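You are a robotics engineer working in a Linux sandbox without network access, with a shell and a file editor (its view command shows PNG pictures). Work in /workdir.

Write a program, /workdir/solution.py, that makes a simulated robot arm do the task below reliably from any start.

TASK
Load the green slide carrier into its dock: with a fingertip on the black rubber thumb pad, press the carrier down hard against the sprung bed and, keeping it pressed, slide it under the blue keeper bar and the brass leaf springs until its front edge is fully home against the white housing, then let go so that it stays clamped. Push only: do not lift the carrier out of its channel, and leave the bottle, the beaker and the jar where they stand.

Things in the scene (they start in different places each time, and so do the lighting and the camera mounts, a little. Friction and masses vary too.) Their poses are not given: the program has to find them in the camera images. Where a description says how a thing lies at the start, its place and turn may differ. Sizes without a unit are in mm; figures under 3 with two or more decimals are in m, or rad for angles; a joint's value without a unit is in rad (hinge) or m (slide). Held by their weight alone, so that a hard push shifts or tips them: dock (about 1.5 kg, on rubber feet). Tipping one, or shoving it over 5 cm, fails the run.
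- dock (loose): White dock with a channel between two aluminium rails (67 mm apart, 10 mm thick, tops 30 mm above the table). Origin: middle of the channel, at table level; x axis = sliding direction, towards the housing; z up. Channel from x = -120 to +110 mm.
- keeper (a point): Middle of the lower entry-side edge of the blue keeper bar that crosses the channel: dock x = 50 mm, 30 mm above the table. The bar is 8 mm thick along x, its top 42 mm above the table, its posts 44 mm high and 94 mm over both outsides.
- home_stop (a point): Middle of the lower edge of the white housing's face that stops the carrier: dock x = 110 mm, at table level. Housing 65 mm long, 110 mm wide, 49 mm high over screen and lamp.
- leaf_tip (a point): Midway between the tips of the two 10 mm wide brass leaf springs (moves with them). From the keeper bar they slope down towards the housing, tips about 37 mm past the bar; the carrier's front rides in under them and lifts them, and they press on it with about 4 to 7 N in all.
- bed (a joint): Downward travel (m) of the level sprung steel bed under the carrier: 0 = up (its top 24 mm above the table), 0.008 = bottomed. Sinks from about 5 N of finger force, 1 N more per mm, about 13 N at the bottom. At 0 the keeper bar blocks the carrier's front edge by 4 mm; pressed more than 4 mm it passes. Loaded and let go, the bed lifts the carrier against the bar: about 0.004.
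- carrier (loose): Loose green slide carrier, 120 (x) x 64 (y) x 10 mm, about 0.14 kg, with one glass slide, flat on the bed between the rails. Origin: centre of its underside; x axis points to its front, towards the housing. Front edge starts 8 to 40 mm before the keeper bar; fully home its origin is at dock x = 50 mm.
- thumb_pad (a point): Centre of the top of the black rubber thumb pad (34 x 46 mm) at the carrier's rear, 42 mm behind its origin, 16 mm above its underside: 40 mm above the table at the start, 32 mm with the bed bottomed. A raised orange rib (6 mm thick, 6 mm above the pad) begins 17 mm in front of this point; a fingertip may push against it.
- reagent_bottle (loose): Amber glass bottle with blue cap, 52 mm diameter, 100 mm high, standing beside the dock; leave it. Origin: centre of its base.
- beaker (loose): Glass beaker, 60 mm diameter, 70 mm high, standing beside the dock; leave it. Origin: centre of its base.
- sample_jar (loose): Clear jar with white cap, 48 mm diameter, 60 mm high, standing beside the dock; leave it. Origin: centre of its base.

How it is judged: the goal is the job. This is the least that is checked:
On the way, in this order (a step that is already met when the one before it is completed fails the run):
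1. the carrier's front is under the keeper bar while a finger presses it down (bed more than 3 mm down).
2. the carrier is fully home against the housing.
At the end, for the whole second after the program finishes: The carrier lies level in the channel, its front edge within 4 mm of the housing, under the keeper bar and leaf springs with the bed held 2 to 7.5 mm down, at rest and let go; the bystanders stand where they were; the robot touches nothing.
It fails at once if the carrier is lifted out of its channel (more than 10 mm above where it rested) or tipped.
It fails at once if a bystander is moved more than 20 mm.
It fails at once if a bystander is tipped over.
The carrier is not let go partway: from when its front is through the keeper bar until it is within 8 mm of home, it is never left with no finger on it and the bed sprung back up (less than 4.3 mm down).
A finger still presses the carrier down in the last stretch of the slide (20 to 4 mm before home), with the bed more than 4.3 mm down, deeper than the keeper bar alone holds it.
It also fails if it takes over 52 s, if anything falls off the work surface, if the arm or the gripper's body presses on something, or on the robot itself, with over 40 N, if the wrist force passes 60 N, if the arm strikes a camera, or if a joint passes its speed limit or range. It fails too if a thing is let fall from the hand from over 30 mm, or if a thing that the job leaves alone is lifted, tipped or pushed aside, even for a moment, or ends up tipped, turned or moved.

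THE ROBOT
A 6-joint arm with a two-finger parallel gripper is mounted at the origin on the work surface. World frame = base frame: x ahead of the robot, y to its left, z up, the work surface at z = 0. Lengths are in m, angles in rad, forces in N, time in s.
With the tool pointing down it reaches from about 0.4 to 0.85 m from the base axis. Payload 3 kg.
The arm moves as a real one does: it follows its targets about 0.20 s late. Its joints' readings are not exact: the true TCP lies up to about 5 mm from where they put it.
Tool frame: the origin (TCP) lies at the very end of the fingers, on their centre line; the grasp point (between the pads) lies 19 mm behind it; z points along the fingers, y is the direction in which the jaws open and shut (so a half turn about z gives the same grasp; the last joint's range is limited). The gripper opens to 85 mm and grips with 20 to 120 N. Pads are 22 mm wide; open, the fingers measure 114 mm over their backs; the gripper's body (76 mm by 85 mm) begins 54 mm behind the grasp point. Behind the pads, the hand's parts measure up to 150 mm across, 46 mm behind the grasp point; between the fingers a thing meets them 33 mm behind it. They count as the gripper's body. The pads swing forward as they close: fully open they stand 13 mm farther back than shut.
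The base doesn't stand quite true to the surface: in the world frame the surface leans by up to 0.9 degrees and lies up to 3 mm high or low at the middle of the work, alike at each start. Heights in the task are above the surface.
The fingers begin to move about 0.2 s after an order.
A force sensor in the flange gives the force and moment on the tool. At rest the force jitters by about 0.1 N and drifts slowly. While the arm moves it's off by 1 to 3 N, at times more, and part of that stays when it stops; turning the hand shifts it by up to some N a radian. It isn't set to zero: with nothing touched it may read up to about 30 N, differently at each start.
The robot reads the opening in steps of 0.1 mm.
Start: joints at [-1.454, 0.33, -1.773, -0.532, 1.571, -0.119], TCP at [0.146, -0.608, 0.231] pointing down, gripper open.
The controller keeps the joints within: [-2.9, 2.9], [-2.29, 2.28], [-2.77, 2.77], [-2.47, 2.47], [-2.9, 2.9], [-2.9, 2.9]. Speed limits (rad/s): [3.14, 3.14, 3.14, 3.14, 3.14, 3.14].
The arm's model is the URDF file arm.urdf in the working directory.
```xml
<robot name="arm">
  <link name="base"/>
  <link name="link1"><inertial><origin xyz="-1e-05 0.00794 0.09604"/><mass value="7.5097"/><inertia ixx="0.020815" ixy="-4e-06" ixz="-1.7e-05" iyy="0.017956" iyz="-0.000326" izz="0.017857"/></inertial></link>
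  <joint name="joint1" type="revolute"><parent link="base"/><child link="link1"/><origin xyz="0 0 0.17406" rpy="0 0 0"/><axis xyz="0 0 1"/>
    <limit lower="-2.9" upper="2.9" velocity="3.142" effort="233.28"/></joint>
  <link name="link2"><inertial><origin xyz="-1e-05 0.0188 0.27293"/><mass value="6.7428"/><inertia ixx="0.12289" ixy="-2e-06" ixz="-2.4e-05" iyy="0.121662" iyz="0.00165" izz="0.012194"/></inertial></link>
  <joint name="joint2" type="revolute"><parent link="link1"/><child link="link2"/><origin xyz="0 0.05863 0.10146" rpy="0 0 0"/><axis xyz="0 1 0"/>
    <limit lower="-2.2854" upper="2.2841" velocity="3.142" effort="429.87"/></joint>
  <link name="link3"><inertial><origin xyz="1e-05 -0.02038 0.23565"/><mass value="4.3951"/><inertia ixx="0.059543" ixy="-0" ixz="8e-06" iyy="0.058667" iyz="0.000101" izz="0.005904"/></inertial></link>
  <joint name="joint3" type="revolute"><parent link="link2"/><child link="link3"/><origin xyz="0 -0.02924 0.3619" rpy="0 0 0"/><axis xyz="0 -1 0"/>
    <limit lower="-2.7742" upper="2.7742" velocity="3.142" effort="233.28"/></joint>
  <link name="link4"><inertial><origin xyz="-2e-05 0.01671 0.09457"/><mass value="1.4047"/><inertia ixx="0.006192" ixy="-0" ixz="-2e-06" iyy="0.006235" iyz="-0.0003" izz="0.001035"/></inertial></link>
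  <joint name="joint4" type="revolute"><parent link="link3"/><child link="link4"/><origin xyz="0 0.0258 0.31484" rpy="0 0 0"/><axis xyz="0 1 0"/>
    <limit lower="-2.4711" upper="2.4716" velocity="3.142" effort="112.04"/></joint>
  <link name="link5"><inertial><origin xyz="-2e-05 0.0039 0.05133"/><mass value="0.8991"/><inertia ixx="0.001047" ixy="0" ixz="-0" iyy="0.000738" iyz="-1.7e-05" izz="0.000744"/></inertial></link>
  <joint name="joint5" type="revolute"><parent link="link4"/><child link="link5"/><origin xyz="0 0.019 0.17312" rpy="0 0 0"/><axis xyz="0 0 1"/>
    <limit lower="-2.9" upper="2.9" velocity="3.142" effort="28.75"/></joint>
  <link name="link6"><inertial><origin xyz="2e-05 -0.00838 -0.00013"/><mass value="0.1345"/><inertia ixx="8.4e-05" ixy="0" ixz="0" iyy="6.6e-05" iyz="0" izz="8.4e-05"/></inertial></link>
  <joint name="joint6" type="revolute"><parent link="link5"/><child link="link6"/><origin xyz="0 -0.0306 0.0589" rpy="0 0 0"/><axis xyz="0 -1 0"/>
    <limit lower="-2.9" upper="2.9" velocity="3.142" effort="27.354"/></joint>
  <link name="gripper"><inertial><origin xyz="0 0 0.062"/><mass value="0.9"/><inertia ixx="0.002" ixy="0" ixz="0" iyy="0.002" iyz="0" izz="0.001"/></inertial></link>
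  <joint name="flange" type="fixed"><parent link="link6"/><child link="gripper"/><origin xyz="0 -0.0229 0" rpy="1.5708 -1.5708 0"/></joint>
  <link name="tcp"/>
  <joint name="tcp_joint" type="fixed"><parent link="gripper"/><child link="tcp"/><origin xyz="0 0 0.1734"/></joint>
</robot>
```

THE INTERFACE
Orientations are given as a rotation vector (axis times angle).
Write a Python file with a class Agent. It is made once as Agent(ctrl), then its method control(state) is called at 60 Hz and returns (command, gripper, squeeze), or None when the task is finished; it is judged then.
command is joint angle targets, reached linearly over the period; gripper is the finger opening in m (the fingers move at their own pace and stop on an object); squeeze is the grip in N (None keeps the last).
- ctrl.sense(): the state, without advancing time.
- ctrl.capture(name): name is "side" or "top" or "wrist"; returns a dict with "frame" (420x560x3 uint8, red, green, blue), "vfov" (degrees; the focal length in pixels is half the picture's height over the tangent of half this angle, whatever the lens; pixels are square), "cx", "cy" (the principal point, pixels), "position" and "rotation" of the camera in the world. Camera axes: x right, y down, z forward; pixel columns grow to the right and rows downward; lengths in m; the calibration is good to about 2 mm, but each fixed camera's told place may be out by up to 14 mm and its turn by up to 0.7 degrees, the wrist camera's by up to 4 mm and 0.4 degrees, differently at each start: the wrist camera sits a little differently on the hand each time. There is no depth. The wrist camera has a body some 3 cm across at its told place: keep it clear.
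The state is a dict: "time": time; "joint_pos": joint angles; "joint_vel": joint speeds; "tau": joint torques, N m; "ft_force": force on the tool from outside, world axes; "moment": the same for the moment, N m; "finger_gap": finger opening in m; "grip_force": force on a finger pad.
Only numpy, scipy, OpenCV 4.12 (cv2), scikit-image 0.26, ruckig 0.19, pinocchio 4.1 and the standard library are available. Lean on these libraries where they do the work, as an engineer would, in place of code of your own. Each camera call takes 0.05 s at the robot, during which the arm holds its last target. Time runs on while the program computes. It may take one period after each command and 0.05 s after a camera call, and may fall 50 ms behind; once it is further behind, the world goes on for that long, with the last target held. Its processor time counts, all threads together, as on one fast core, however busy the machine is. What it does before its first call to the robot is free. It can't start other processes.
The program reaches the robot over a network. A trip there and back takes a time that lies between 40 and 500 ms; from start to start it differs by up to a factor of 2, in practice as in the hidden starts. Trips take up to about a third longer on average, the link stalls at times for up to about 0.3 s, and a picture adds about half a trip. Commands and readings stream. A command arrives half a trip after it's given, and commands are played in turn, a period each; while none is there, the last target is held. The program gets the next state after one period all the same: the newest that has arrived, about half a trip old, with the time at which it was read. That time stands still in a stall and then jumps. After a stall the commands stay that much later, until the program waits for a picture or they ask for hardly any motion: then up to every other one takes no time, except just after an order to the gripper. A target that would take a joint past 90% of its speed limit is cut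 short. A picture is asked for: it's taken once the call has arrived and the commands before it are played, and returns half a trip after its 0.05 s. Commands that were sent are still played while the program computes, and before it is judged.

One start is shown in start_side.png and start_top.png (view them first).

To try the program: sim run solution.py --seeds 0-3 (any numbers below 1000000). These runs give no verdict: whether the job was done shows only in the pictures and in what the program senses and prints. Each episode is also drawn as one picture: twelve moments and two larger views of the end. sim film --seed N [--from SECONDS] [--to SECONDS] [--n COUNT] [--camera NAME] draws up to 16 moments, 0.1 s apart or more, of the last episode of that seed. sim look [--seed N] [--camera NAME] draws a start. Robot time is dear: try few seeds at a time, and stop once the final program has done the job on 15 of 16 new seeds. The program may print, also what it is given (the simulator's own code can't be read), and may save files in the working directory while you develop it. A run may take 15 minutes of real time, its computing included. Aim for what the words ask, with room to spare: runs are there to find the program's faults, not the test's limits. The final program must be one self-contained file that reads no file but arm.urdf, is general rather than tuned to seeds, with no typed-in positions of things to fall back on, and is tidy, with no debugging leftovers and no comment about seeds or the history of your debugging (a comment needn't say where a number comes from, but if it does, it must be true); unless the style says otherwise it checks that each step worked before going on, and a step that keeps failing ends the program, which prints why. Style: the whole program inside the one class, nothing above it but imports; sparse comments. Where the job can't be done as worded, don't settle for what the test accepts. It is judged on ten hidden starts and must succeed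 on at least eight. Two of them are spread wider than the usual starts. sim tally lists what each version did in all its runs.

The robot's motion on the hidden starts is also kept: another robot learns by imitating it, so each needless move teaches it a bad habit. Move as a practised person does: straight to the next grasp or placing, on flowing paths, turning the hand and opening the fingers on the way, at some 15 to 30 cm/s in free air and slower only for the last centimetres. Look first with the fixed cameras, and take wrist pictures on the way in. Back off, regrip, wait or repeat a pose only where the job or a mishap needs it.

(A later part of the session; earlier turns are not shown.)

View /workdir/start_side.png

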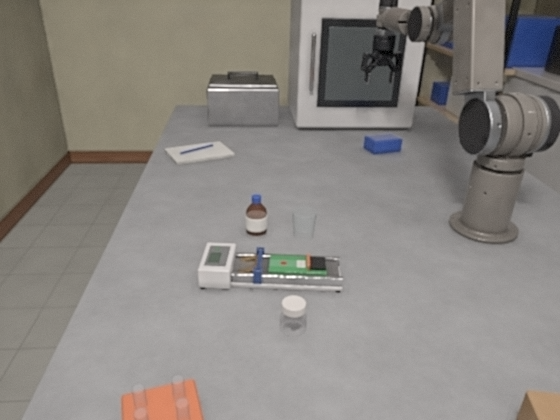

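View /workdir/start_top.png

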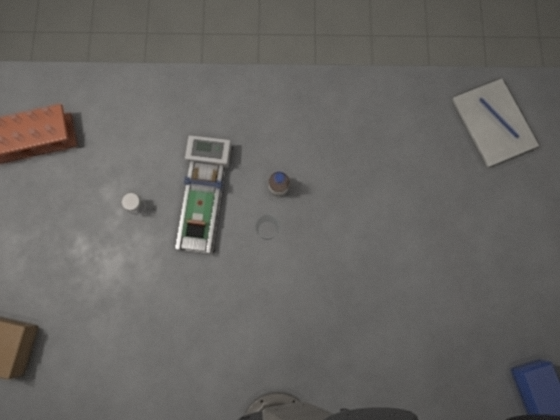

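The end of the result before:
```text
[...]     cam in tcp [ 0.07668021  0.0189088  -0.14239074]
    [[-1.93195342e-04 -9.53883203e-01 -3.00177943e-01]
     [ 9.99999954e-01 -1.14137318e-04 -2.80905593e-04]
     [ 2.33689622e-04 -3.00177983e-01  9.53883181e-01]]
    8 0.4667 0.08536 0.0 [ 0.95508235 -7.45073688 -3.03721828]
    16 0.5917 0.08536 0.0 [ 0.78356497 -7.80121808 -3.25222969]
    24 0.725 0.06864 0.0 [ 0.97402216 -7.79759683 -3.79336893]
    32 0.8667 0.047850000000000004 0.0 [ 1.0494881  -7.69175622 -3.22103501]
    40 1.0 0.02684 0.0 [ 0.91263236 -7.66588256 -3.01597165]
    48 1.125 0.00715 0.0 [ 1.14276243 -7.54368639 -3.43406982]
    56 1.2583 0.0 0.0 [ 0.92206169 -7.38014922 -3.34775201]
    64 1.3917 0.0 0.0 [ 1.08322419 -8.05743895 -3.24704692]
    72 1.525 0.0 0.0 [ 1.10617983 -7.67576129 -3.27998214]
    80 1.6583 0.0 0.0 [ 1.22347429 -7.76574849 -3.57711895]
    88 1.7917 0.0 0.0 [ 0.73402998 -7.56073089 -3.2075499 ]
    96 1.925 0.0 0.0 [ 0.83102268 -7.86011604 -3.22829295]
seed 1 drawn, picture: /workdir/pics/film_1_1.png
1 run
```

```bash
cd /workdir; cat > dev/probe2.py <<'E'
import numpy as np, pickle, time, cv2, pinocchio as pin
from scipy.spatial.transform import Rotation as R
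class Agent:
    def __init__(s, ctrl):
        s.c=ctrl
        s.m=pin.buildModelFromUrdf('arm.urdf'); s.d=s.m.createData(); s.f=s.m.getFrameId('tcp')
        s.g=s.run(); s.log=[]
    def fk(s,q):
        pin.framesForwardKinematics(s.m,s.d,np.array(q)); return s.d.oMf[s.f].copy()
    def ik(s,p,yaw):
        Rt=R.from_euler('z',yaw).as_matrix()@np.diag([1,-1,-1.]); q=s.q.copy()
        for i in range(3):
            T=s.fk(q); e=np.r_[p-T.translation,pin.log3(Rt@T.rotation.T)]
            q+=np.linalg.solve(pin.computeFrameJacobian(s.m,s.d,q,s.f,pin.LOCAL_WORLD_ALIGNED),e)
        s.q=q; return q
    def bp(s,c,uv,z):
        f=210/np.tan(np.radians(c['vfov'])/2); r=np.c_[(uv[:,0]-c['cx'])/f,(uv[:,1]-c['cy'])/f,np.ones(len(uv))]@R.from_rotvec(c['rotation']).as_matrix().T
        return c['position']+r*((z-c['position'][2])/r[:,2])[:,None]
    def move(s,p,yaw,T):
        p0,y0=s.p,s.yaw
        for u in np.linspace(0,1,int(T*60)+1)[1:]:
            w=u**3*(10-15*u+6*u*u); yield s.ik(p0+(p-p0)*w,y0+(yaw-y0)*w)
        s.p,s.yaw=p,yaw
    def run(s):
        s.q=np.array(s.st['joint_pos']); T=s.fk(s.q); s.p=T.translation.copy(); s.yaw=np.arctan2(T.rotation[1,0],T.rotation[0,0])
        out={}
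        c=out['top']=s.c.capture('top'); out['side']=s.c.capture('side')
        h=cv2.cvtColor(c['frame'],cv2.COLOR_RGB2HSV)
        g=cv2.inRange(h,(50,80,40),(85,255,255)); n,l,stt,_=cv2.connectedComponentsWithStats(cv2.morphologyEx(g,cv2.MORPH_CLOSE,np.ones((5,5)))); k=1+stt[1:,4].argmax()
        P=s.bp(c,np.argwhere(l==k)[:,::-1],.034)[:,:2]
        ctr=P.mean(0); B=s.bp(c,np.argwhere(cv2.inRange(h,(100,90,30),(130,255,255)))[:,::-1],.04)[:,:2]; B=B[np.linalg.norm(B-ctr,axis=1)<.11].mean(0)
        u=(B-ctr)/np.linalg.norm(B-ctr); yaw=np.arctan2(u[1],u[0]); print(ctr,yaw)
        yield from s.move(np.r_[ctr-.04*u,.14],yaw,3.5)
        out['w0']=s.c.capture('wrist')
        for i in range(40): yield s.q
        out['w1']=s.c.capture('wrist'); out['q1']=s.st['joint_pos']
        yield from s.move(np.r_[ctr-.04*u,.09],yaw,.7)
        for i in range(40): yield s.q
        out['w2']=s.c.capture('wrist'); out['q2']=s.st['joint_pos']; out['log']=s.log
        pickle.dump(out,open('dev/p2_%d.pkl'%int(ctr[1]*1e4+5000),'wb'))
    def control(s,st):
        s.st=st
        q=next(s.g,None)
        if q is None: return None
        s.log.append((st,q))
        return q,0.0,60
E
sim run dev/probe2.py --seeds 1-3; python -c "
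import pickle,glob,cv2,numpy as np
rows=[]
for f in sorted(glob.glob('dev/p2_*')):
    o=pickle.load(open(f,'rb')); rows.append(np.hstack([o[k]['frame'][...,::-1] for k in ['w0','w1','w2']]))
    print(f,[o[k]['position'] for k in ['w0','w1','w2']])
cv2.imwrite('m.png',np.vstack(rows))"
```

View /workdir/m.png

```text
seed 1: ran (7.45 s)
  peaks (forces smoothed over 0.04 s; joint_speed as a share of its limit): {'wrist_N': 0.96, 'joint_speed': 0.39}
  printed:
    [0.49207738 0.22991456] 1.0901729422957018
seed 2: ran (7.47 s)
  peaks (forces smoothed over 0.04 s; joint_speed as a share of its limit): {'wrist_N': 0.79, 'joint_speed': 0.19}
  printed:
    [ 0.48474478 -0.12780616] -0.08064307856391707
seed 3: ran (7.61 s)
  peaks (forces smoothed over 0.04 s; joint_speed as a share of its limit): {'wrist_N': 0.83, 'joint_speed': 0.17}
  printed:
    [ 0.48042197 -0.15052984] 0.47286875135637313
seed 1 drawn, picture: /workdir/pics/film_4_1.png
seed 2 drawn, picture: /workdir/pics/film_4_2.png
seed 3 drawn, picture: /workdir/pics/film_4_3.png
3 run
dev/p2_3494.pkl [array([ 0.52045101, -0.15255531,  0.28253887]), array([ 0.5216829 , -0.15065869,  0.28238689]), array([ 0.52182141, -0.15070739,  0.23258682])]
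dev/p2_3721.pkl [array([ 0.5185164 , -0.15121267,  0.28261954]), array([ 0.51977532, -0.14960474,  0.28239068]), array([ 0.51992853, -0.14964574,  0.23260426])]
dev/p2_7299.pkl [array([0.52494297, 0.2496591 , 0.28438741]), array([0.5258052 , 0.25369152, 0.28242274]), array([0.52588713, 0.25374202, 0.2324917 ])]
```

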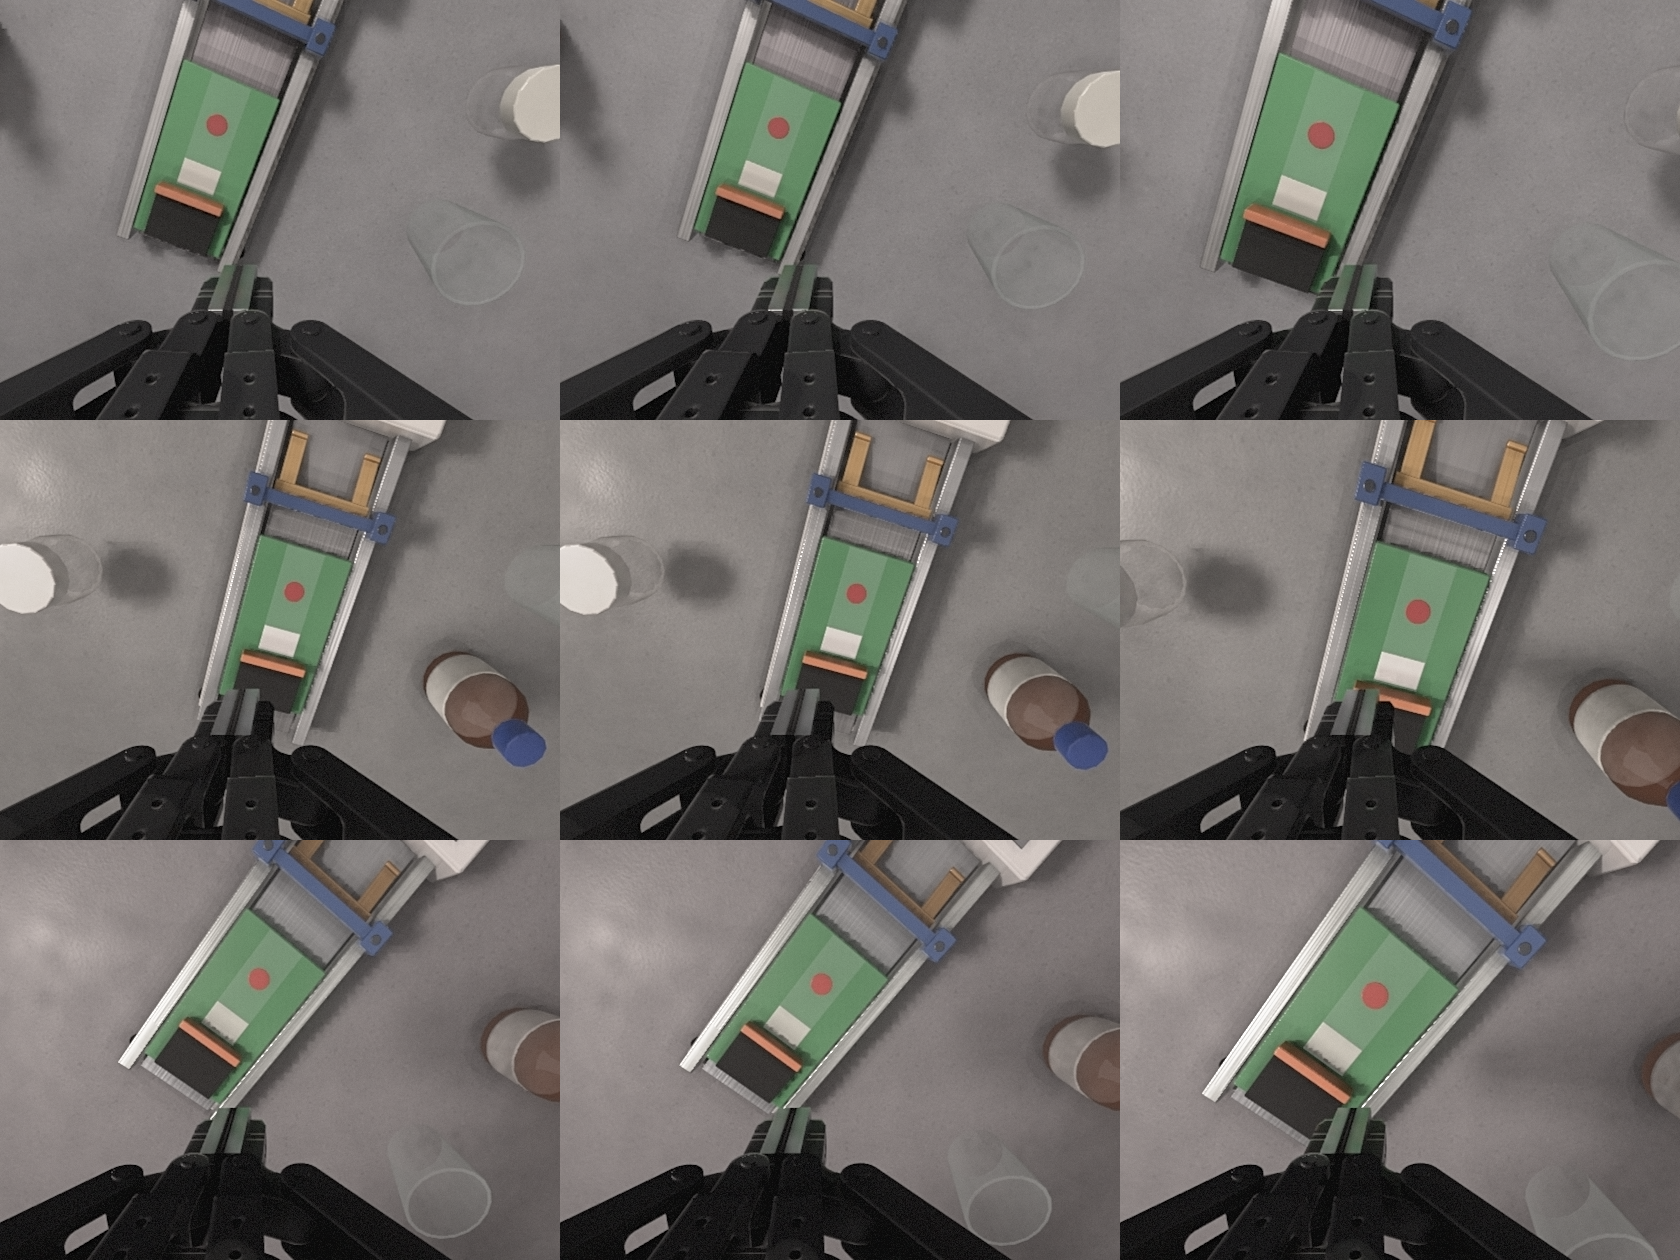

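```bash
cd /workdir; python -c "
import pickle,glob,cv2,numpy as np
fs=sorted(glob.glob('dev/p2_*'))
O=[pickle.load(open(f,'rb')) for f in fs]
a=cv2.resize(O[1]['w1']['frame'][0:340,180:460,::-1],None,fx=3,fy=3,interpolation=cv2.INTER_CUBIC)
b=cv2.resize(O[0]['w1']['frame'][0:340,100:380,::-1],None,fx=3,fy=3,interpolation=cv2.INTER_CUBIC)
cv2.imwrite('m.png',np.hstack([a,b]))
r=[]
for o in O:
    f=o['top']['frame']; h=cv2.cvtColor(f,cv2.COLOR_RGB2HSV); y,x=np.argwhere(cv2.inRange(h,(50,80,40),(85,255,255))).mean(0).astype(int)
    r.append(cv2.resize(f[y-80:y+50,x-55:x+55,::-1],None,fx=5,fy=5,interpolation=cv2.INTER_CUBIC))
cv2.imwrite('m2.png',np.hstack(r))
for o in O: print({k:v for k,v in o['w1'].items() if k!='frame'})
"
```

View /workdir/m.png

View /workdir/m2.png

```text
{'vfov': 59.53371057444265, 'cx': 287.03078614117106, 'cy': 212.20899198416572, 'position': array([ 0.5216829 , -0.15065869,  0.28238689]), 'rotation': array([ 2.45047477, -1.49917519, -0.23062295])}
{'vfov': 59.53371057444265, 'cx': 287.03078614117106, 'cy': 212.20899198416572, 'position': array([ 0.51977532, -0.14960474,  0.28239068]), 'rotation': array([ 1.97761722, -2.14419344, -0.32966374])}
{'vfov': 59.53371057444265, 'cx': 287.03078614117106, 'cy': 212.20899198416572, 'position': array([0.5258052 , 0.25369152, 0.28242274]), 'rotation': array([ 2.76197434, -0.67707855, -0.10421495])}
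```

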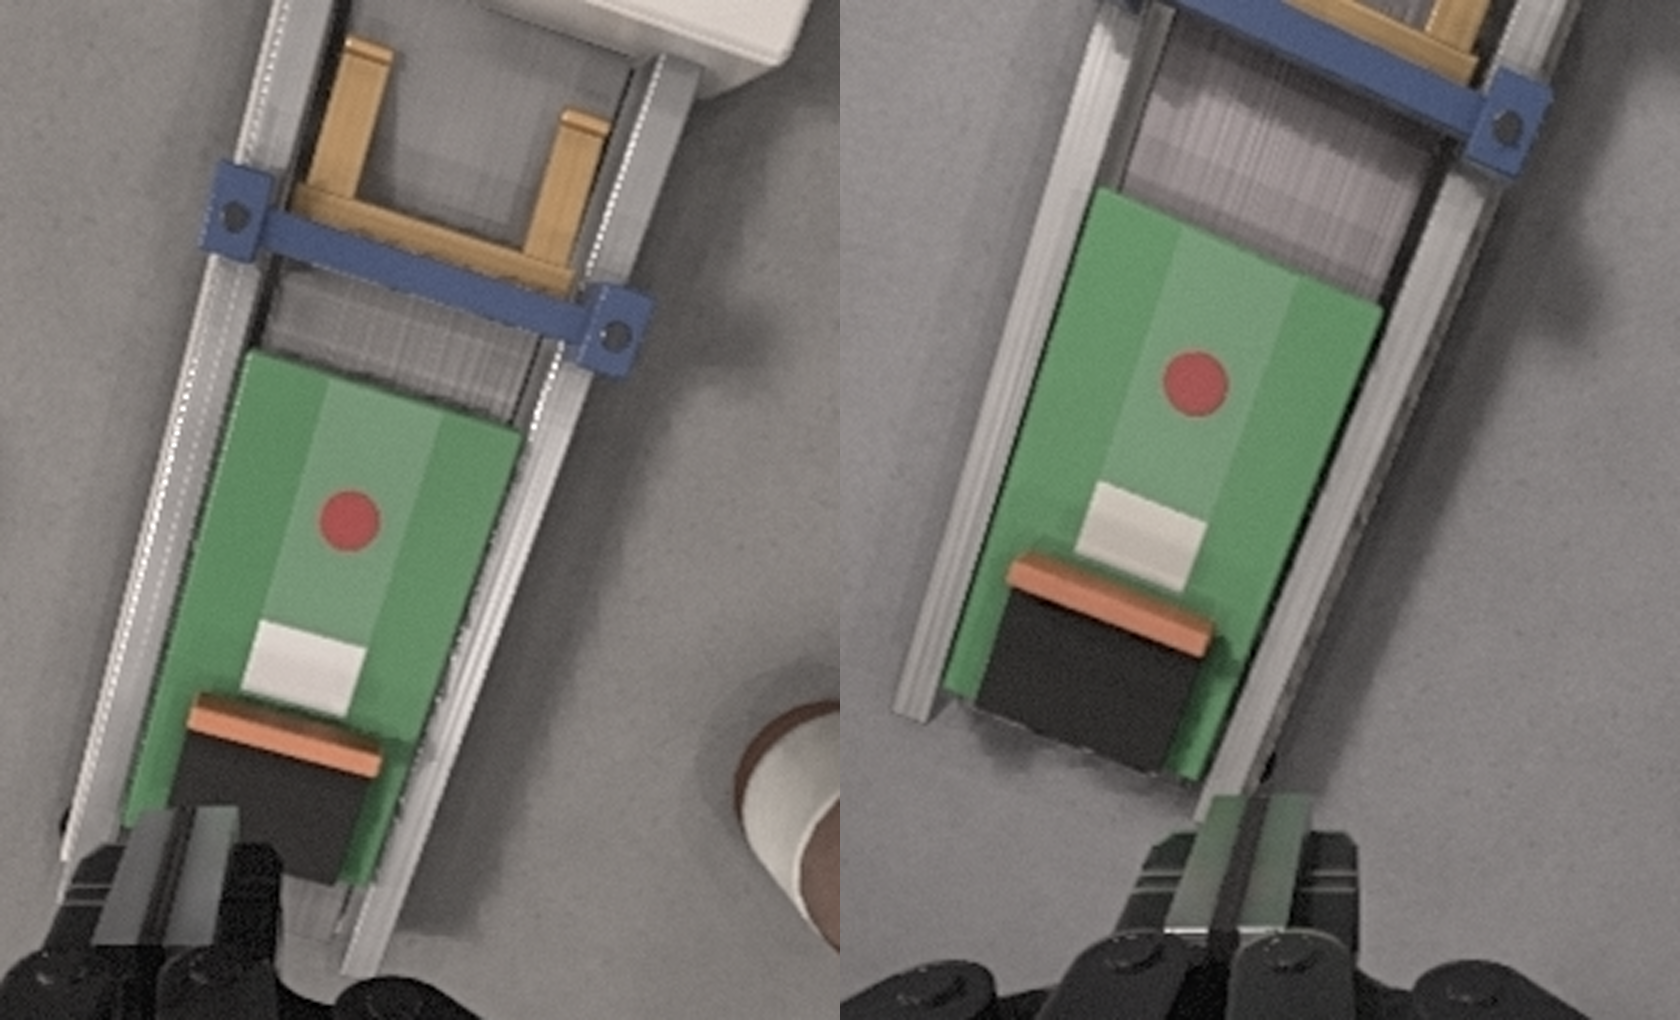

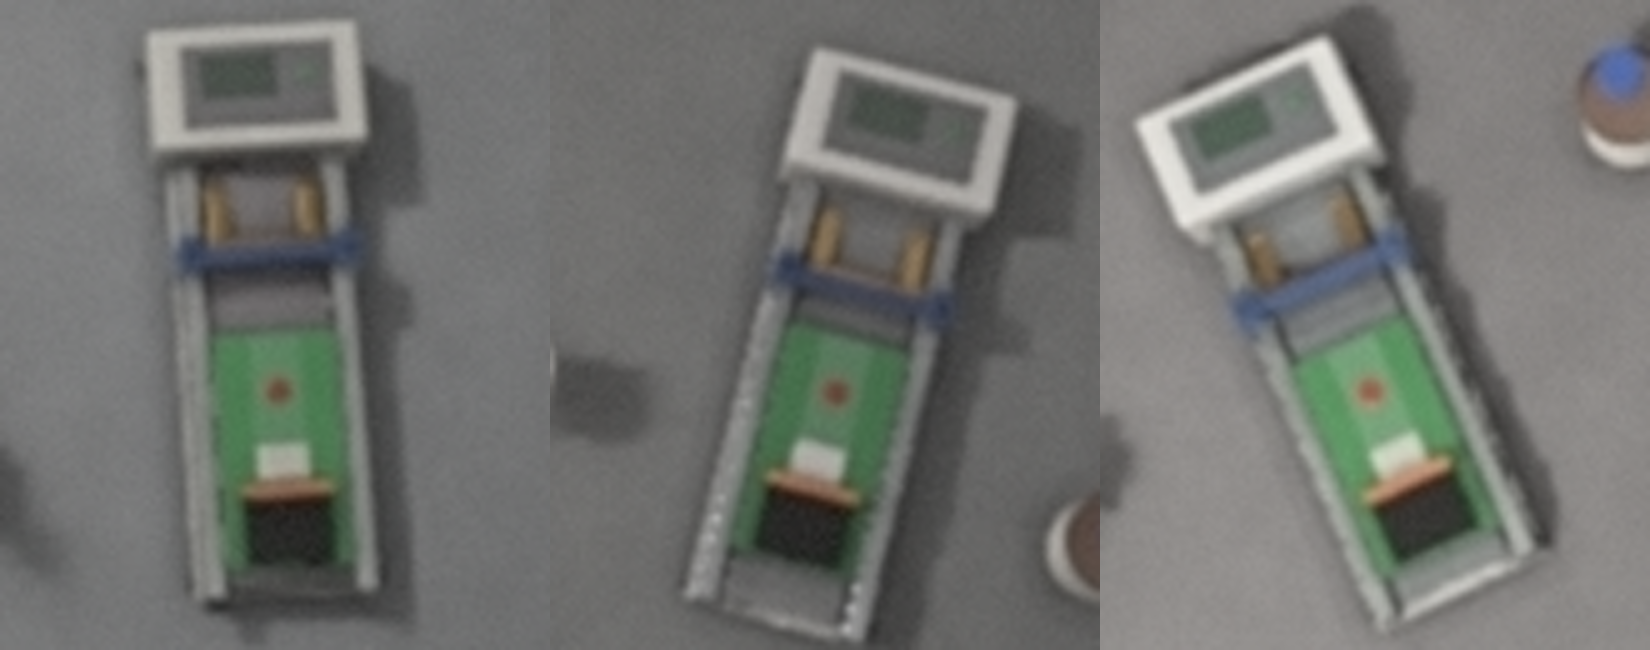

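```bash
cd /workdir; cat > dev/per.py <<'E'
import cv2, numpy as np
from scipy.ndimage import map_coordinates
from scipy.optimize import least_squares
from scipy.spatial.transform import Rotation
class P:
    @staticmethod
    def intrinsics(shot):
        return shot["frame"].shape[0] / 2 / np.tan(np.radians(shot["vfov"]) / 2), np.array([shot["cx"], shot["cy"]])
    def project(self, shot, points):
        focal, centre = self.intrinsics(shot)
        local = (points - shot["position"]) @ Rotation.from_rotvec(shot["rotation"]).as_matrix()
        return centre + focal * local[..., :2] / local[..., 2:]
    @staticmethod
    def colours(shot):
        rgb = shot["frame"].astype(np.float32)
        r, g, b = np.moveaxis(rgb / (rgb.mean(axis=2, keepdims=True) + 15), 2, 0)
        return {"green": g - np.maximum(r, b), "blue": b - np.maximum(r, g), "orange": r - np.maximum(g,b)}
    def plan_view(self,shot,img,centre,half,step,z):
        a=np.arange(-half,half,step); x,y=np.meshgrid(centre[0]+a,centre[1]+a)
        uv=self.project(shot,np.dstack([x,y,np.full_like(x,z)])).astype(np.float32)
        return cv2.remap(img,uv[...,0],uv[...,1],cv2.INTER_LINEAR)
E
cat > dev/t1.py <<'E'
import pickle,glob,sys; sys.path.insert(0,'dev')
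from per import *
O=[pickle.load(open(f,'rb')) for f in sorted(glob.glob('dev/p2_*'))]; p=P()
rows=[]
for o,k in [(O[0],'top'),(O[2],'side'),(O[1],'w1')]:
    c=p.colours(o[k]); rows.append(np.hstack([np.clip(c[n]*400+60,0,255) for n in c]))
cv2.imwrite('m.png',np.vstack(rows))
rows=[]
for o in O:
    rows.append(np.hstack([p.plan_view(o[k],o[k]['frame'],o['w1']['position'][:2]-[.02,0],.14,.0005,.034)[...,::-1] for k in ['w0','w1','w2']]))
cv2.imwrite('m2.png',np.vstack(rows))
E
python dev/t1.py
```

View /workdir/m.png

View /workdir/m2.png

```text
[ WARN:0@0.281] global loadsave.cpp:1063 imwrite_ Unsupported depth image for selected encoder is fallbacked to CV_8U.
```

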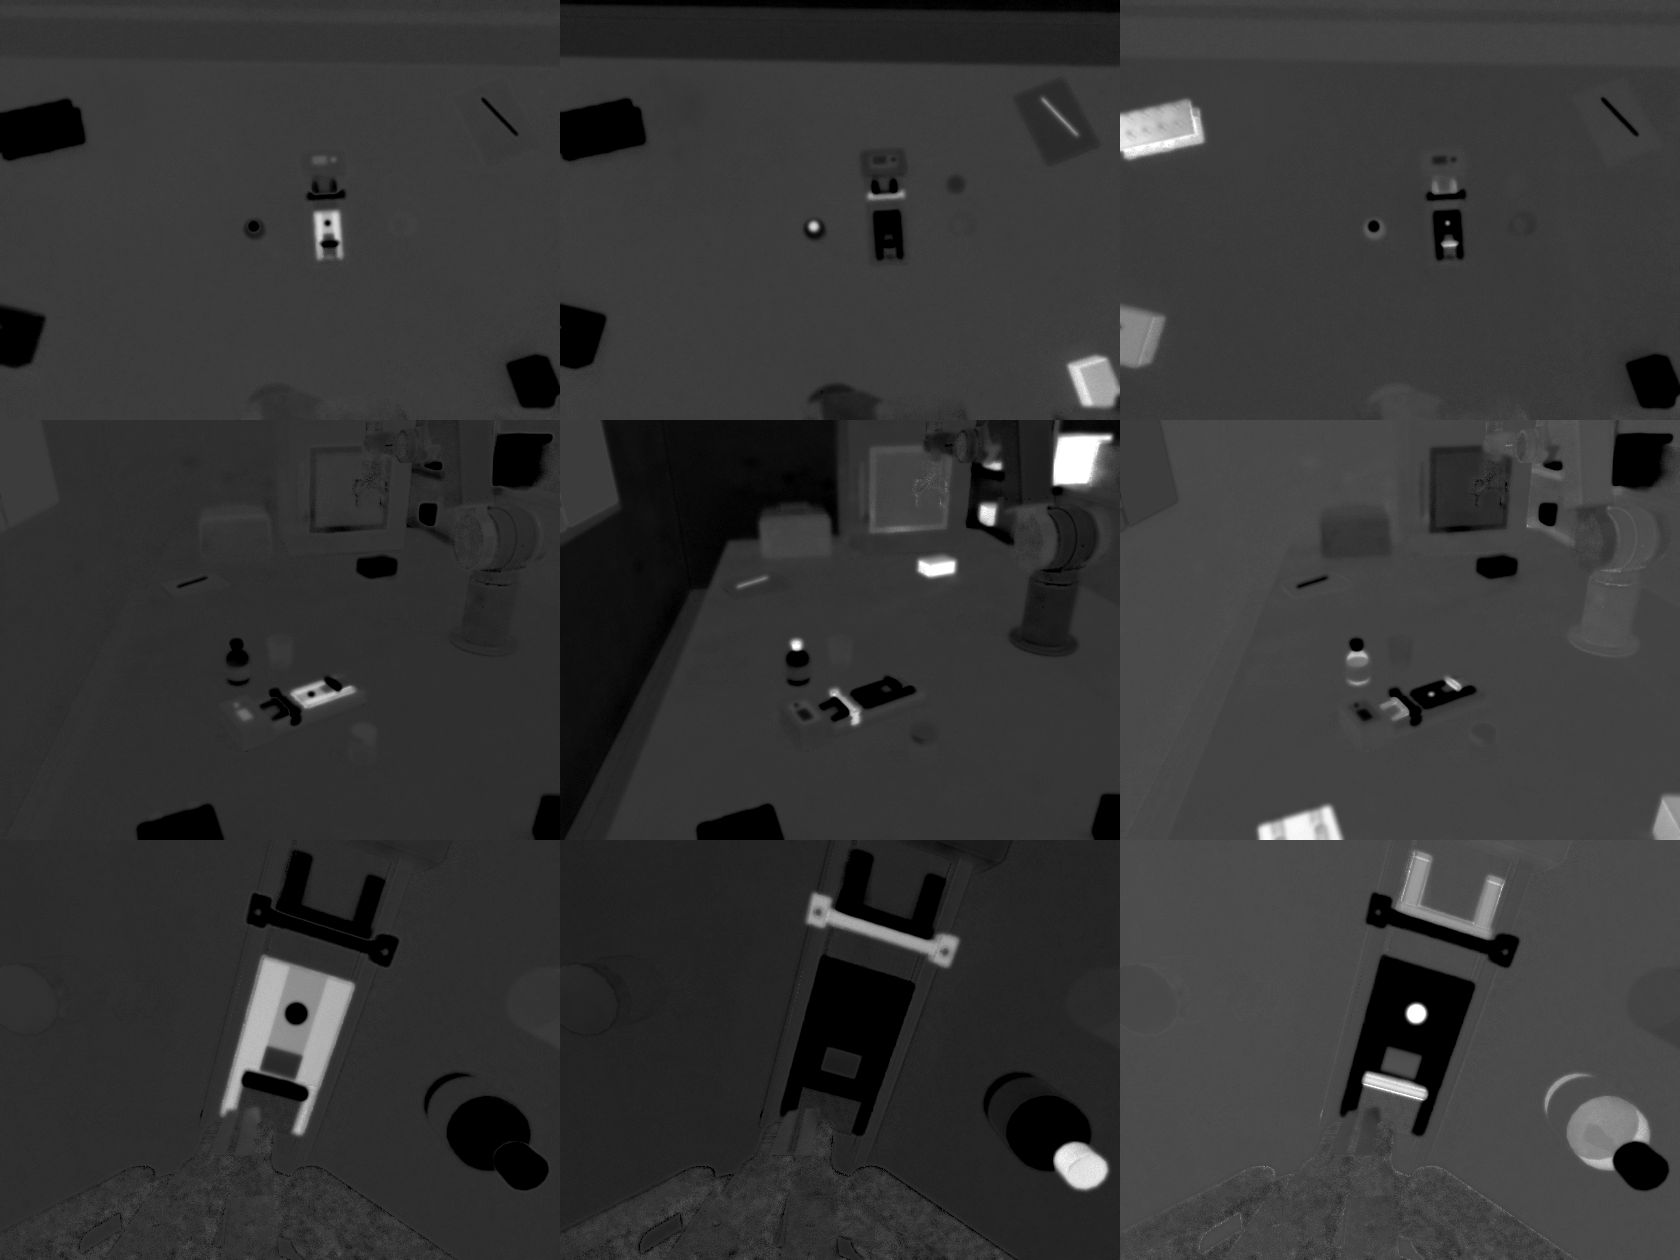

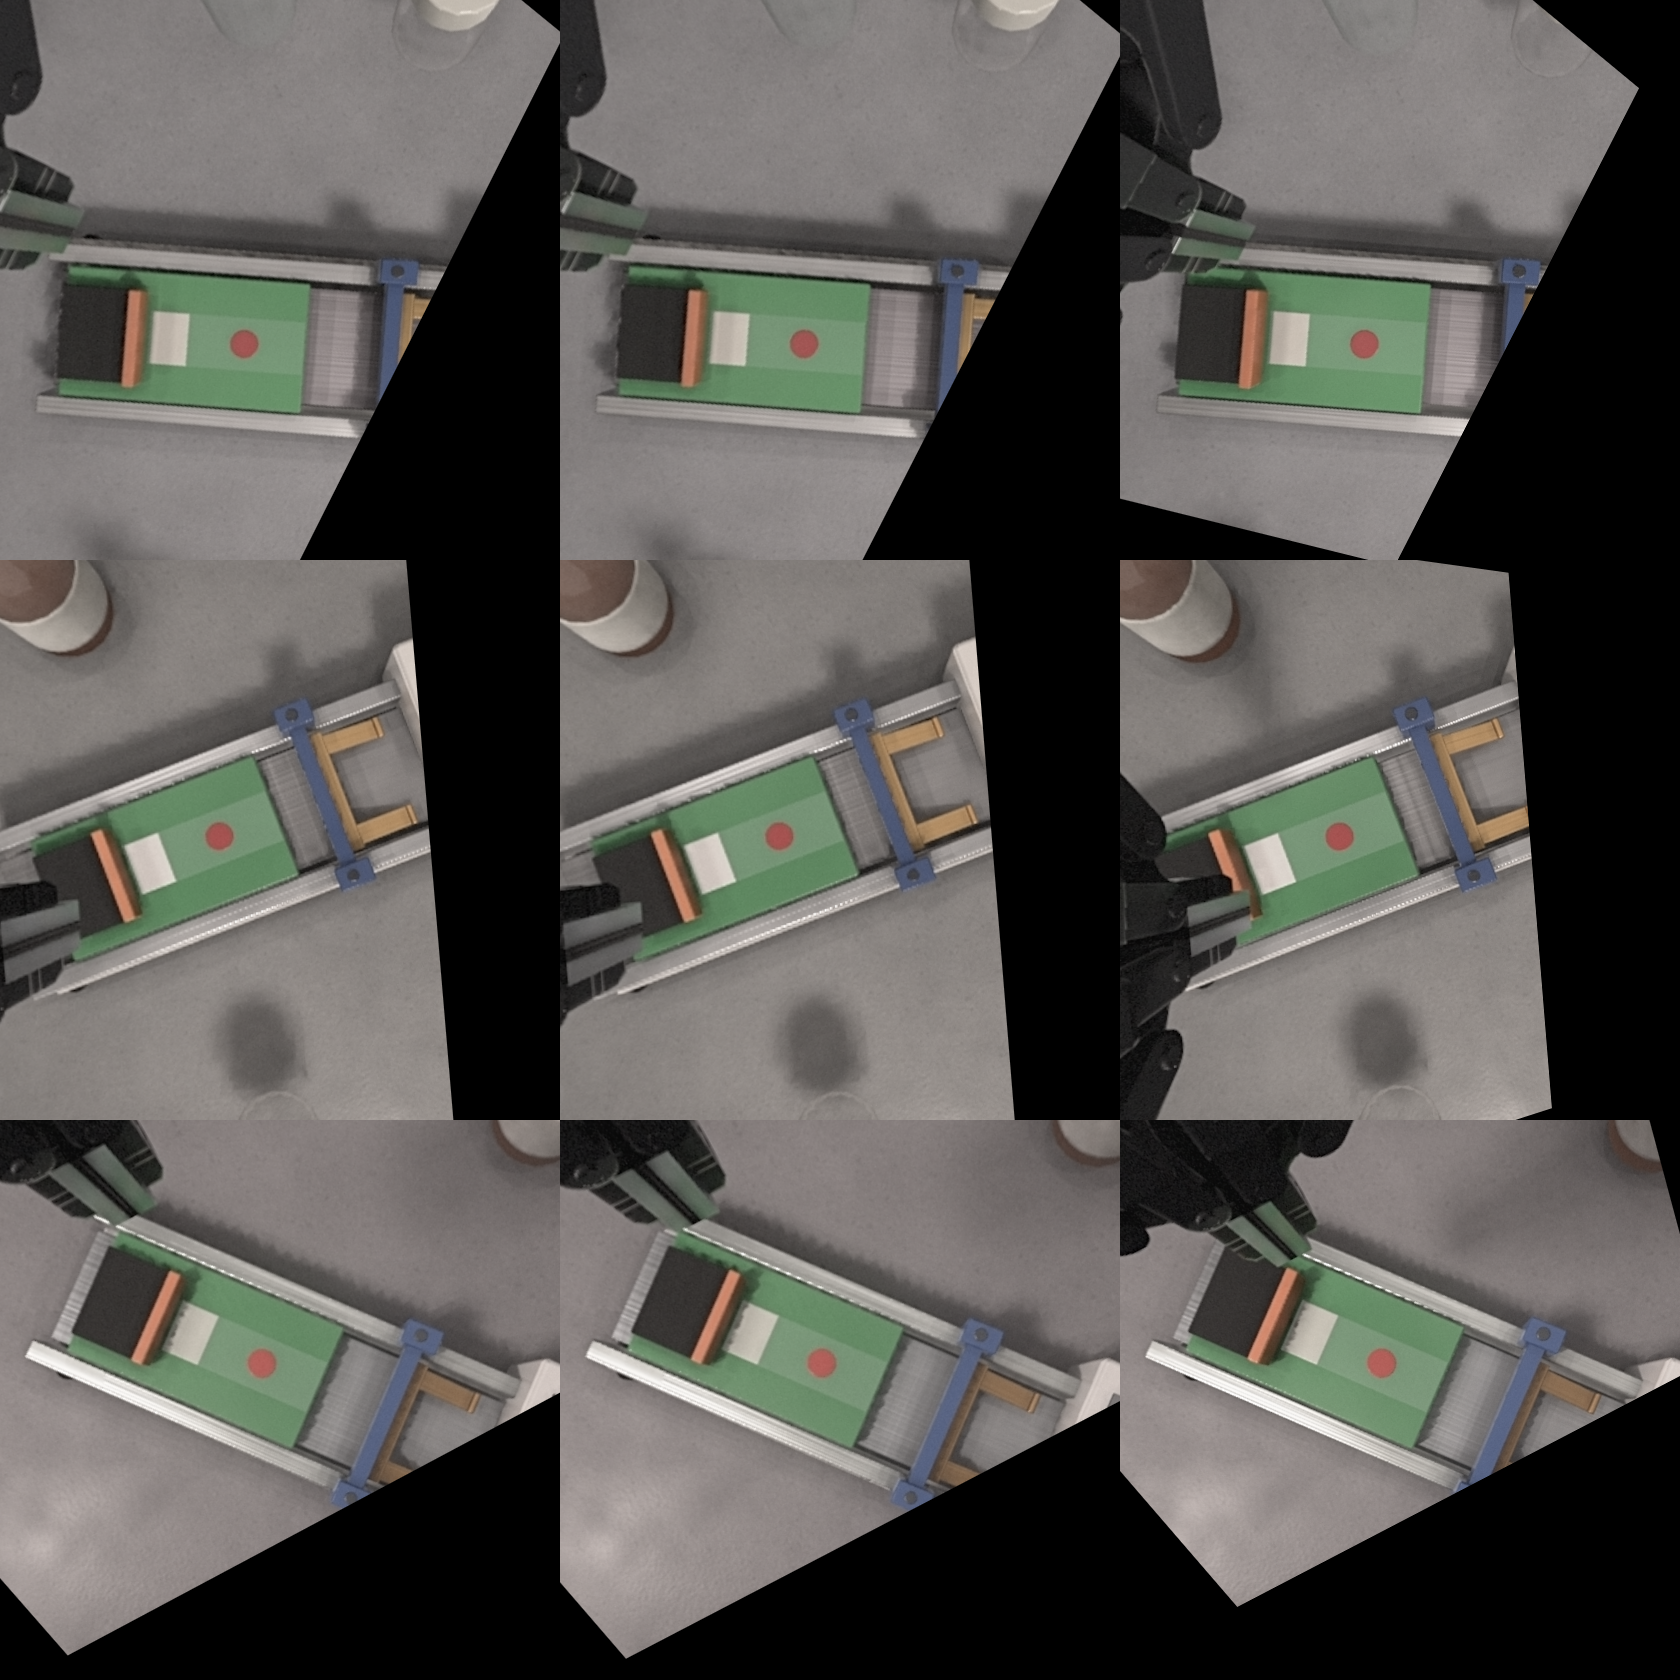

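```bash
cd /workdir; cat > dev/per.py <<'E'
import cv2, numpy as np
from scipy.ndimage import map_coordinates
from scipy.optimize import least_squares
from scipy.spatial.transform import Rotation
class P:
    # Outline edges: colour, part, end points in the part's frame, outward normal, top and bottom height.
    EDGES = {
        "left": ("green", "carrier", (-0.050, 0.032), (0.054, 0.032), (0, 1), 0.034, 0.030),
        "right": ("green", "carrier", (-0.050, -0.032), (0.054, -0.032), (0, -1), 0.034, 0.030),
        "front": ("green", "carrier", (0.060, -0.027), (0.060, 0.027), (1, 0), 0.034, 0.024),
        "rib": ("orange", "carrier", (-0.025, -0.018), (-0.025, 0.018), (-1, 0), 0.046, 0.040),
        "bar_entry": ("blue", "dock", (0.050, -0.027), (0.050, 0.027), (-1, 0), 0.042, 0.030),
        "bar_exit": ("blue", "dock", (0.058, -0.027), (0.058, 0.027), (1, 0), 0.042, 0.040),
        "left_post": ("blue", "dock", (0.050, 0.047), (0.058, 0.047), (0, 1), 0.044, 0.030),
        "right_post": ("blue", "dock", (0.050, -0.047), (0.058, -0.047), (0, -1), 0.044, 0.030),
    }
    @staticmethod
    def lens(shot):
        focal = shot["frame"].shape[0] / 2 / np.tan(np.radians(shot["vfov"]) / 2)
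        return focal, np.array([shot["cx"], shot["cy"]]), Rotation.from_rotvec(shot["rotation"]).as_matrix()
    def project(self, shot, points):
        focal, centre, turn = self.lens(shot)
        local = (points - shot["position"]) @ turn
        return centre + focal * local[..., :2] / local[..., 2:]
    def unproject(self, shot, pixels, height):
        focal, centre, turn = self.lens(shot)
        rays = np.c_[(pixels - centre) / focal, np.ones(len(pixels))] @ turn.T
        return (shot["position"] + rays * (height - shot["position"][2]) / rays[:, 2:])[:, :2]
    @staticmethod
    def chroma(shot):
        r, g, b = cv2.split(shot["frame"].astype(np.float32))
        return {"green": g - (r + b) / 2, "blue": b - (r + g) / 2, "orange": r - (g + b) / 2}
    def blobs(self, shot, channel, height):
        planes = list(cv2.split(shot["frame"].astype(np.float32)))
        own = planes.pop(channel)
        excess = own - np.maximum(*planes)
        mask = (excess > 0.13 * own + 4).astype(np.uint8)
        count, labels, stats, _ = cv2.connectedComponentsWithStats(mask)
        for k in range(1, count):
            x, y, w, h, area = stats[k]
            if area >= 30:
                pixels = np.argwhere(labels[y:y + h, x:x + w] == k)[:, ::-1] + (x, y)
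                points = self.unproject(shot, pixels, height)
                yield points, sorted(cv2.minAreaRect(points.astype(np.float32) * 1000)[1])
    def find_dock(self, shot):
        bars = [p.mean(axis=0) for p, (w, l) in self.blobs(shot, 2, 0.042) if w < 45 and 70 < l < 125]
        for points, (w, l) in self.blobs(shot, 1, 0.034):
            if not (50 < w < 85 and 65 < l < 140):
                continue
            middle = cv2.minAreaRect(points.astype(np.float32))[0]
            for bar in bars:
                reach = np.linalg.norm(bar - middle)
                ahead = (bar - middle) / reach
                gap = -np.percentile((points - bar) @ ahead, 99.5) - 0.004
                if -0.005 < gap < 0.065:
                    return np.array([*(bar - 0.054 * ahead), 0.0, np.arctan2(ahead[1], ahead[0]), -0.010 - gap, 0.0, 0.0])
        return None
    def place(self, pose, xyz, on_carrier):
        local = xyz + np.outer(on_carrier, [pose[4], pose[5], 0])
        local[:,1]+=on_carrier*xyz[:,0]*pose[6]
        local[:,0]-=on_carrier*xyz[:,1]*pose[6]
        return pose[:3] + Rotation.from_euler("z", pose[3]).apply(local)
    def fit_dock(self, shot, pose, names, sink=0.0):
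        chroma = self.chroma(shot)
        for reach in (0.006, 0.004):
            eye = Rotation.from_euler("z", -pose[3]).apply(shot["position"] - pose[:3])
            model, moving, normals, seen, tags = [], [], [], [], []
            offsets = np.linspace(-reach, reach, 41)
            for name in names:
                colour, part, a, b, normal, top, bottom = self.EDGES[name]
                carrier = part == "carrier"
                xy = np.linspace(a, b, max(5, int(np.hypot(*np.subtract(a, b)) / 0.003)))
                facing = (eye[:2] - xy[0] - (carrier * pose[4], 0)) @ normal > 0
                xyz = np.c_[xy, np.full(len(xy), (bottom if facing else top) - carrier * sink)]
                flags = np.full(len(xy), carrier)
                out = Rotation.from_euler("z", pose[3]).apply([*normal, 0])
                base = self.place(pose, xyz, flags)
                uv = self.project(shot, base[:, None] + offsets[:, None] * out)
                profile = map_coordinates(chroma[colour], [uv[..., 1], uv[..., 0]], order=1, cval=np.nan)
                for p, point, world in zip(profile, xyz, base):
                    if np.isnan(p).any(): continue
                    peak = p[:28].argmax(); floor = max(p[peak:].min(), np.median(chroma[colour][::20,::20])) 
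                    if p[peak] - floor < 10: continue
                    half = (p[peak] + floor) / 2
                    i = peak + np.argmax(p[peak:] < half)
                    shift = np.interp(half, p[[i, i - 1]], offsets[[i, i - 1]])
                    model.append(point); moving.append(carrier); normals.append(out); seen.append(world + shift * out); tags.append(name)
            model, moving, normals, seen, tags = map(np.array, (model, moving, normals, seen, tags))
            rays = seen - shot["position"]
            def residuals(p):
                world = self.place(p, model, moving)
                hit = shot["position"] + rays * ((world[:, 2] - shot["position"][2]) / rays[:, 2])[:, None]
                return np.r_[((hit - world) * normals).sum(axis=1), 0.05 * p[2], 0.2 * p[5], 0.01*p[6]] * 1000
            fit = least_squares(residuals, pose, loss="soft_l1", f_scale=0.3, x_scale=[1e-3,1e-3,1e-3,1e-2,1e-3,1e-3,1e-2], xtol=1e-4, ftol=1e-4)
            pose = fit.x
        print(' '.join(f"{n}:{(tags==n).sum()}/{fit.fun[:-3][tags==n].mean():.2f}/{fit.fun[:-3][tags==n].std():.2f}" for n in names if (tags==n).any()))
        return pose
E
cat > dev/t1.py <<'E'
import pickle,glob,sys,time; sys.path.insert(0,'dev')
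from per import *
np.set_printoptions(precision=1,suppress=True,linewidth=200)
O=[pickle.load(open(f,'rb')) for f in sorted(glob.glob('dev/p2_*'))]; p=P()
U=np.array([1e3,1e3,1e3,57.3,1e3,1e3,57.3])
for o in O:
    for k in ['top','side','w0','w1','w2']:
        t=time.time(); g=p.find_dock(o[k]); print(k,None if g is None else g*U,time.time()-t)
        if k[0]=='w':
            if g is None: g=last if k!='w0' else None
            if g is None: continue
            t=time.time(); last=p.fit_dock(o[k],g,p.EDGES); print('   fit',last*U,time.time()-t)
E
python dev/t1.py
```

```text
top [ 500.9 -129.1    0.     3.2  -45.5    0.     0. ] 0.008501768112182617
side None 0.007527589797973633
w0 None 0.00595402717590332
w1 [ 502.9 -126.1    0.    -5.5  -46.9    0.     0. ] 0.0073277950286865234
left:34/0.13/0.05 right:34/0.14/0.11 front:18/-0.16/0.05 rib:11/-0.37/0.08 bar_entry:16/-0.48/0.64 bar_exit:9/-1.29/0.51
   fit [ 502.6 -119.6    3.7    2.3  -48.1    0.     2.2] 0.029848337173461914
w2 None 0.007964372634887695
left:34/0.10/0.04 right:34/0.09/0.17 front:18/-0.14/0.08 rib:11/-0.28/0.09 bar_entry:6/0.00/0.05 right_post:5/-0.00/0.09
   fit [ 503.4 -117.7    2.6    4.4  -48.9    0.    -0. ] 0.016954421997070312
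top None 0.004778861999511719
side [507.5 -93.8   0.   21.5 -45.5   0.    0. ] 0.005005359649658203
w0 [ 471.  -151.6    0.   -20.6  -31.5    0.     0. ] 0.006240129470825195
left:34/0.09/0.11 right:34/0.10/0.13 front:18/-0.14/0.14 rib:11/-0.22/0.07 bar_entry:18/-0.54/0.04 bar_exit:18/-0.54/0.05 left_post:5/0.12/0.12 right_post:5/0.13/0.15
   fit [ 470.2 -151.8   -0.5  -21.1  -31.     0.1   -0. ] 0.01729893684387207
w1 [ 470.9 -151.6    0.   -20.8  -31.5    0.     0. ] 0.006842374801635742
left:34/0.11/0.12 right:34/0.12/0.13 front:18/-0.16/0.15 rib:11/-0.26/0.08 bar_entry:18/-0.55/0.05 bar_exit:18/-0.55/0.05 left_post:5/0.06/0.10 right_post:5/0.08/0.16
   fit [ 470.2 -151.8   -0.3  -21.1  -30.9    0.1   -0. ] 0.017078161239624023
w2 [ 471.  -151.8    0.   -20.7  -31.5    0.     0. ] 0.00727391242980957
left:30/0.13/0.16 right:34/0.10/0.09 front:18/-0.16/0.15 rib:8/-1.00/0.86 bar_entry:18/-0.49/0.05 bar_exit:18/-0.49/0.05 left_post:5/0.07/0.08 right_post:5/0.09/0.13
   fit [ 470.4 -151.7   -0.8  -21.1  -31.2    0.1    0. ] 0.0166473388671875
top [499.2 256.    0.   23.1 -38.7   0.    0. ] 0.0054378509521484375
side None 0.004966020584106445
w0 [507.7 239.4   0.   22.7 -41.3   0.    0. ] 0.006621599197387695
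left:34/0.01/0.06 right:34/0.01/0.07 front:18/0.02/0.09 rib:11/0.02/0.04 bar_entry:18/-0.78/0.04 bar_exit:18/-0.78/0.03 right_post:5/-0.00/0.13
   fit [507.1 239.9   6.4  23.2 -40.6   0.1   0.2] 0.017613649368286133
w1 [507.5 240.3   0.   24.  -41.6   0.    0. ] 0.007211446762084961
left:34/0.01/0.07 right:34/0.02/0.08 front:18/-0.02/0.11 rib:11/-0.03/0.04 bar_entry:18/-0.75/0.04 bar_exit:18/-0.75/0.04 left_post:2/0.39/0.07 right_post:5/0.12/0.13
   fit [507.  239.9   6.3  23.2 -40.6  -0.1   0.2] 0.017806291580200195
w2 [509.8 236.4   0.   18.1 -40.9   0.    0. ] 0.008123636245727539
left:34/0.03/0.09 right:32/-0.14/0.69 front:18/-0.02/0.12 rib:11/-0.02/0.08 bar_entry:18/-0.54/0.28 bar_exit:15/-1.04/0.26 right_post:5/-0.01/0.12
   fit [507.4 241.    6.1  22.2 -41.2  -1.5   1.1] 0.022129058837890625
```

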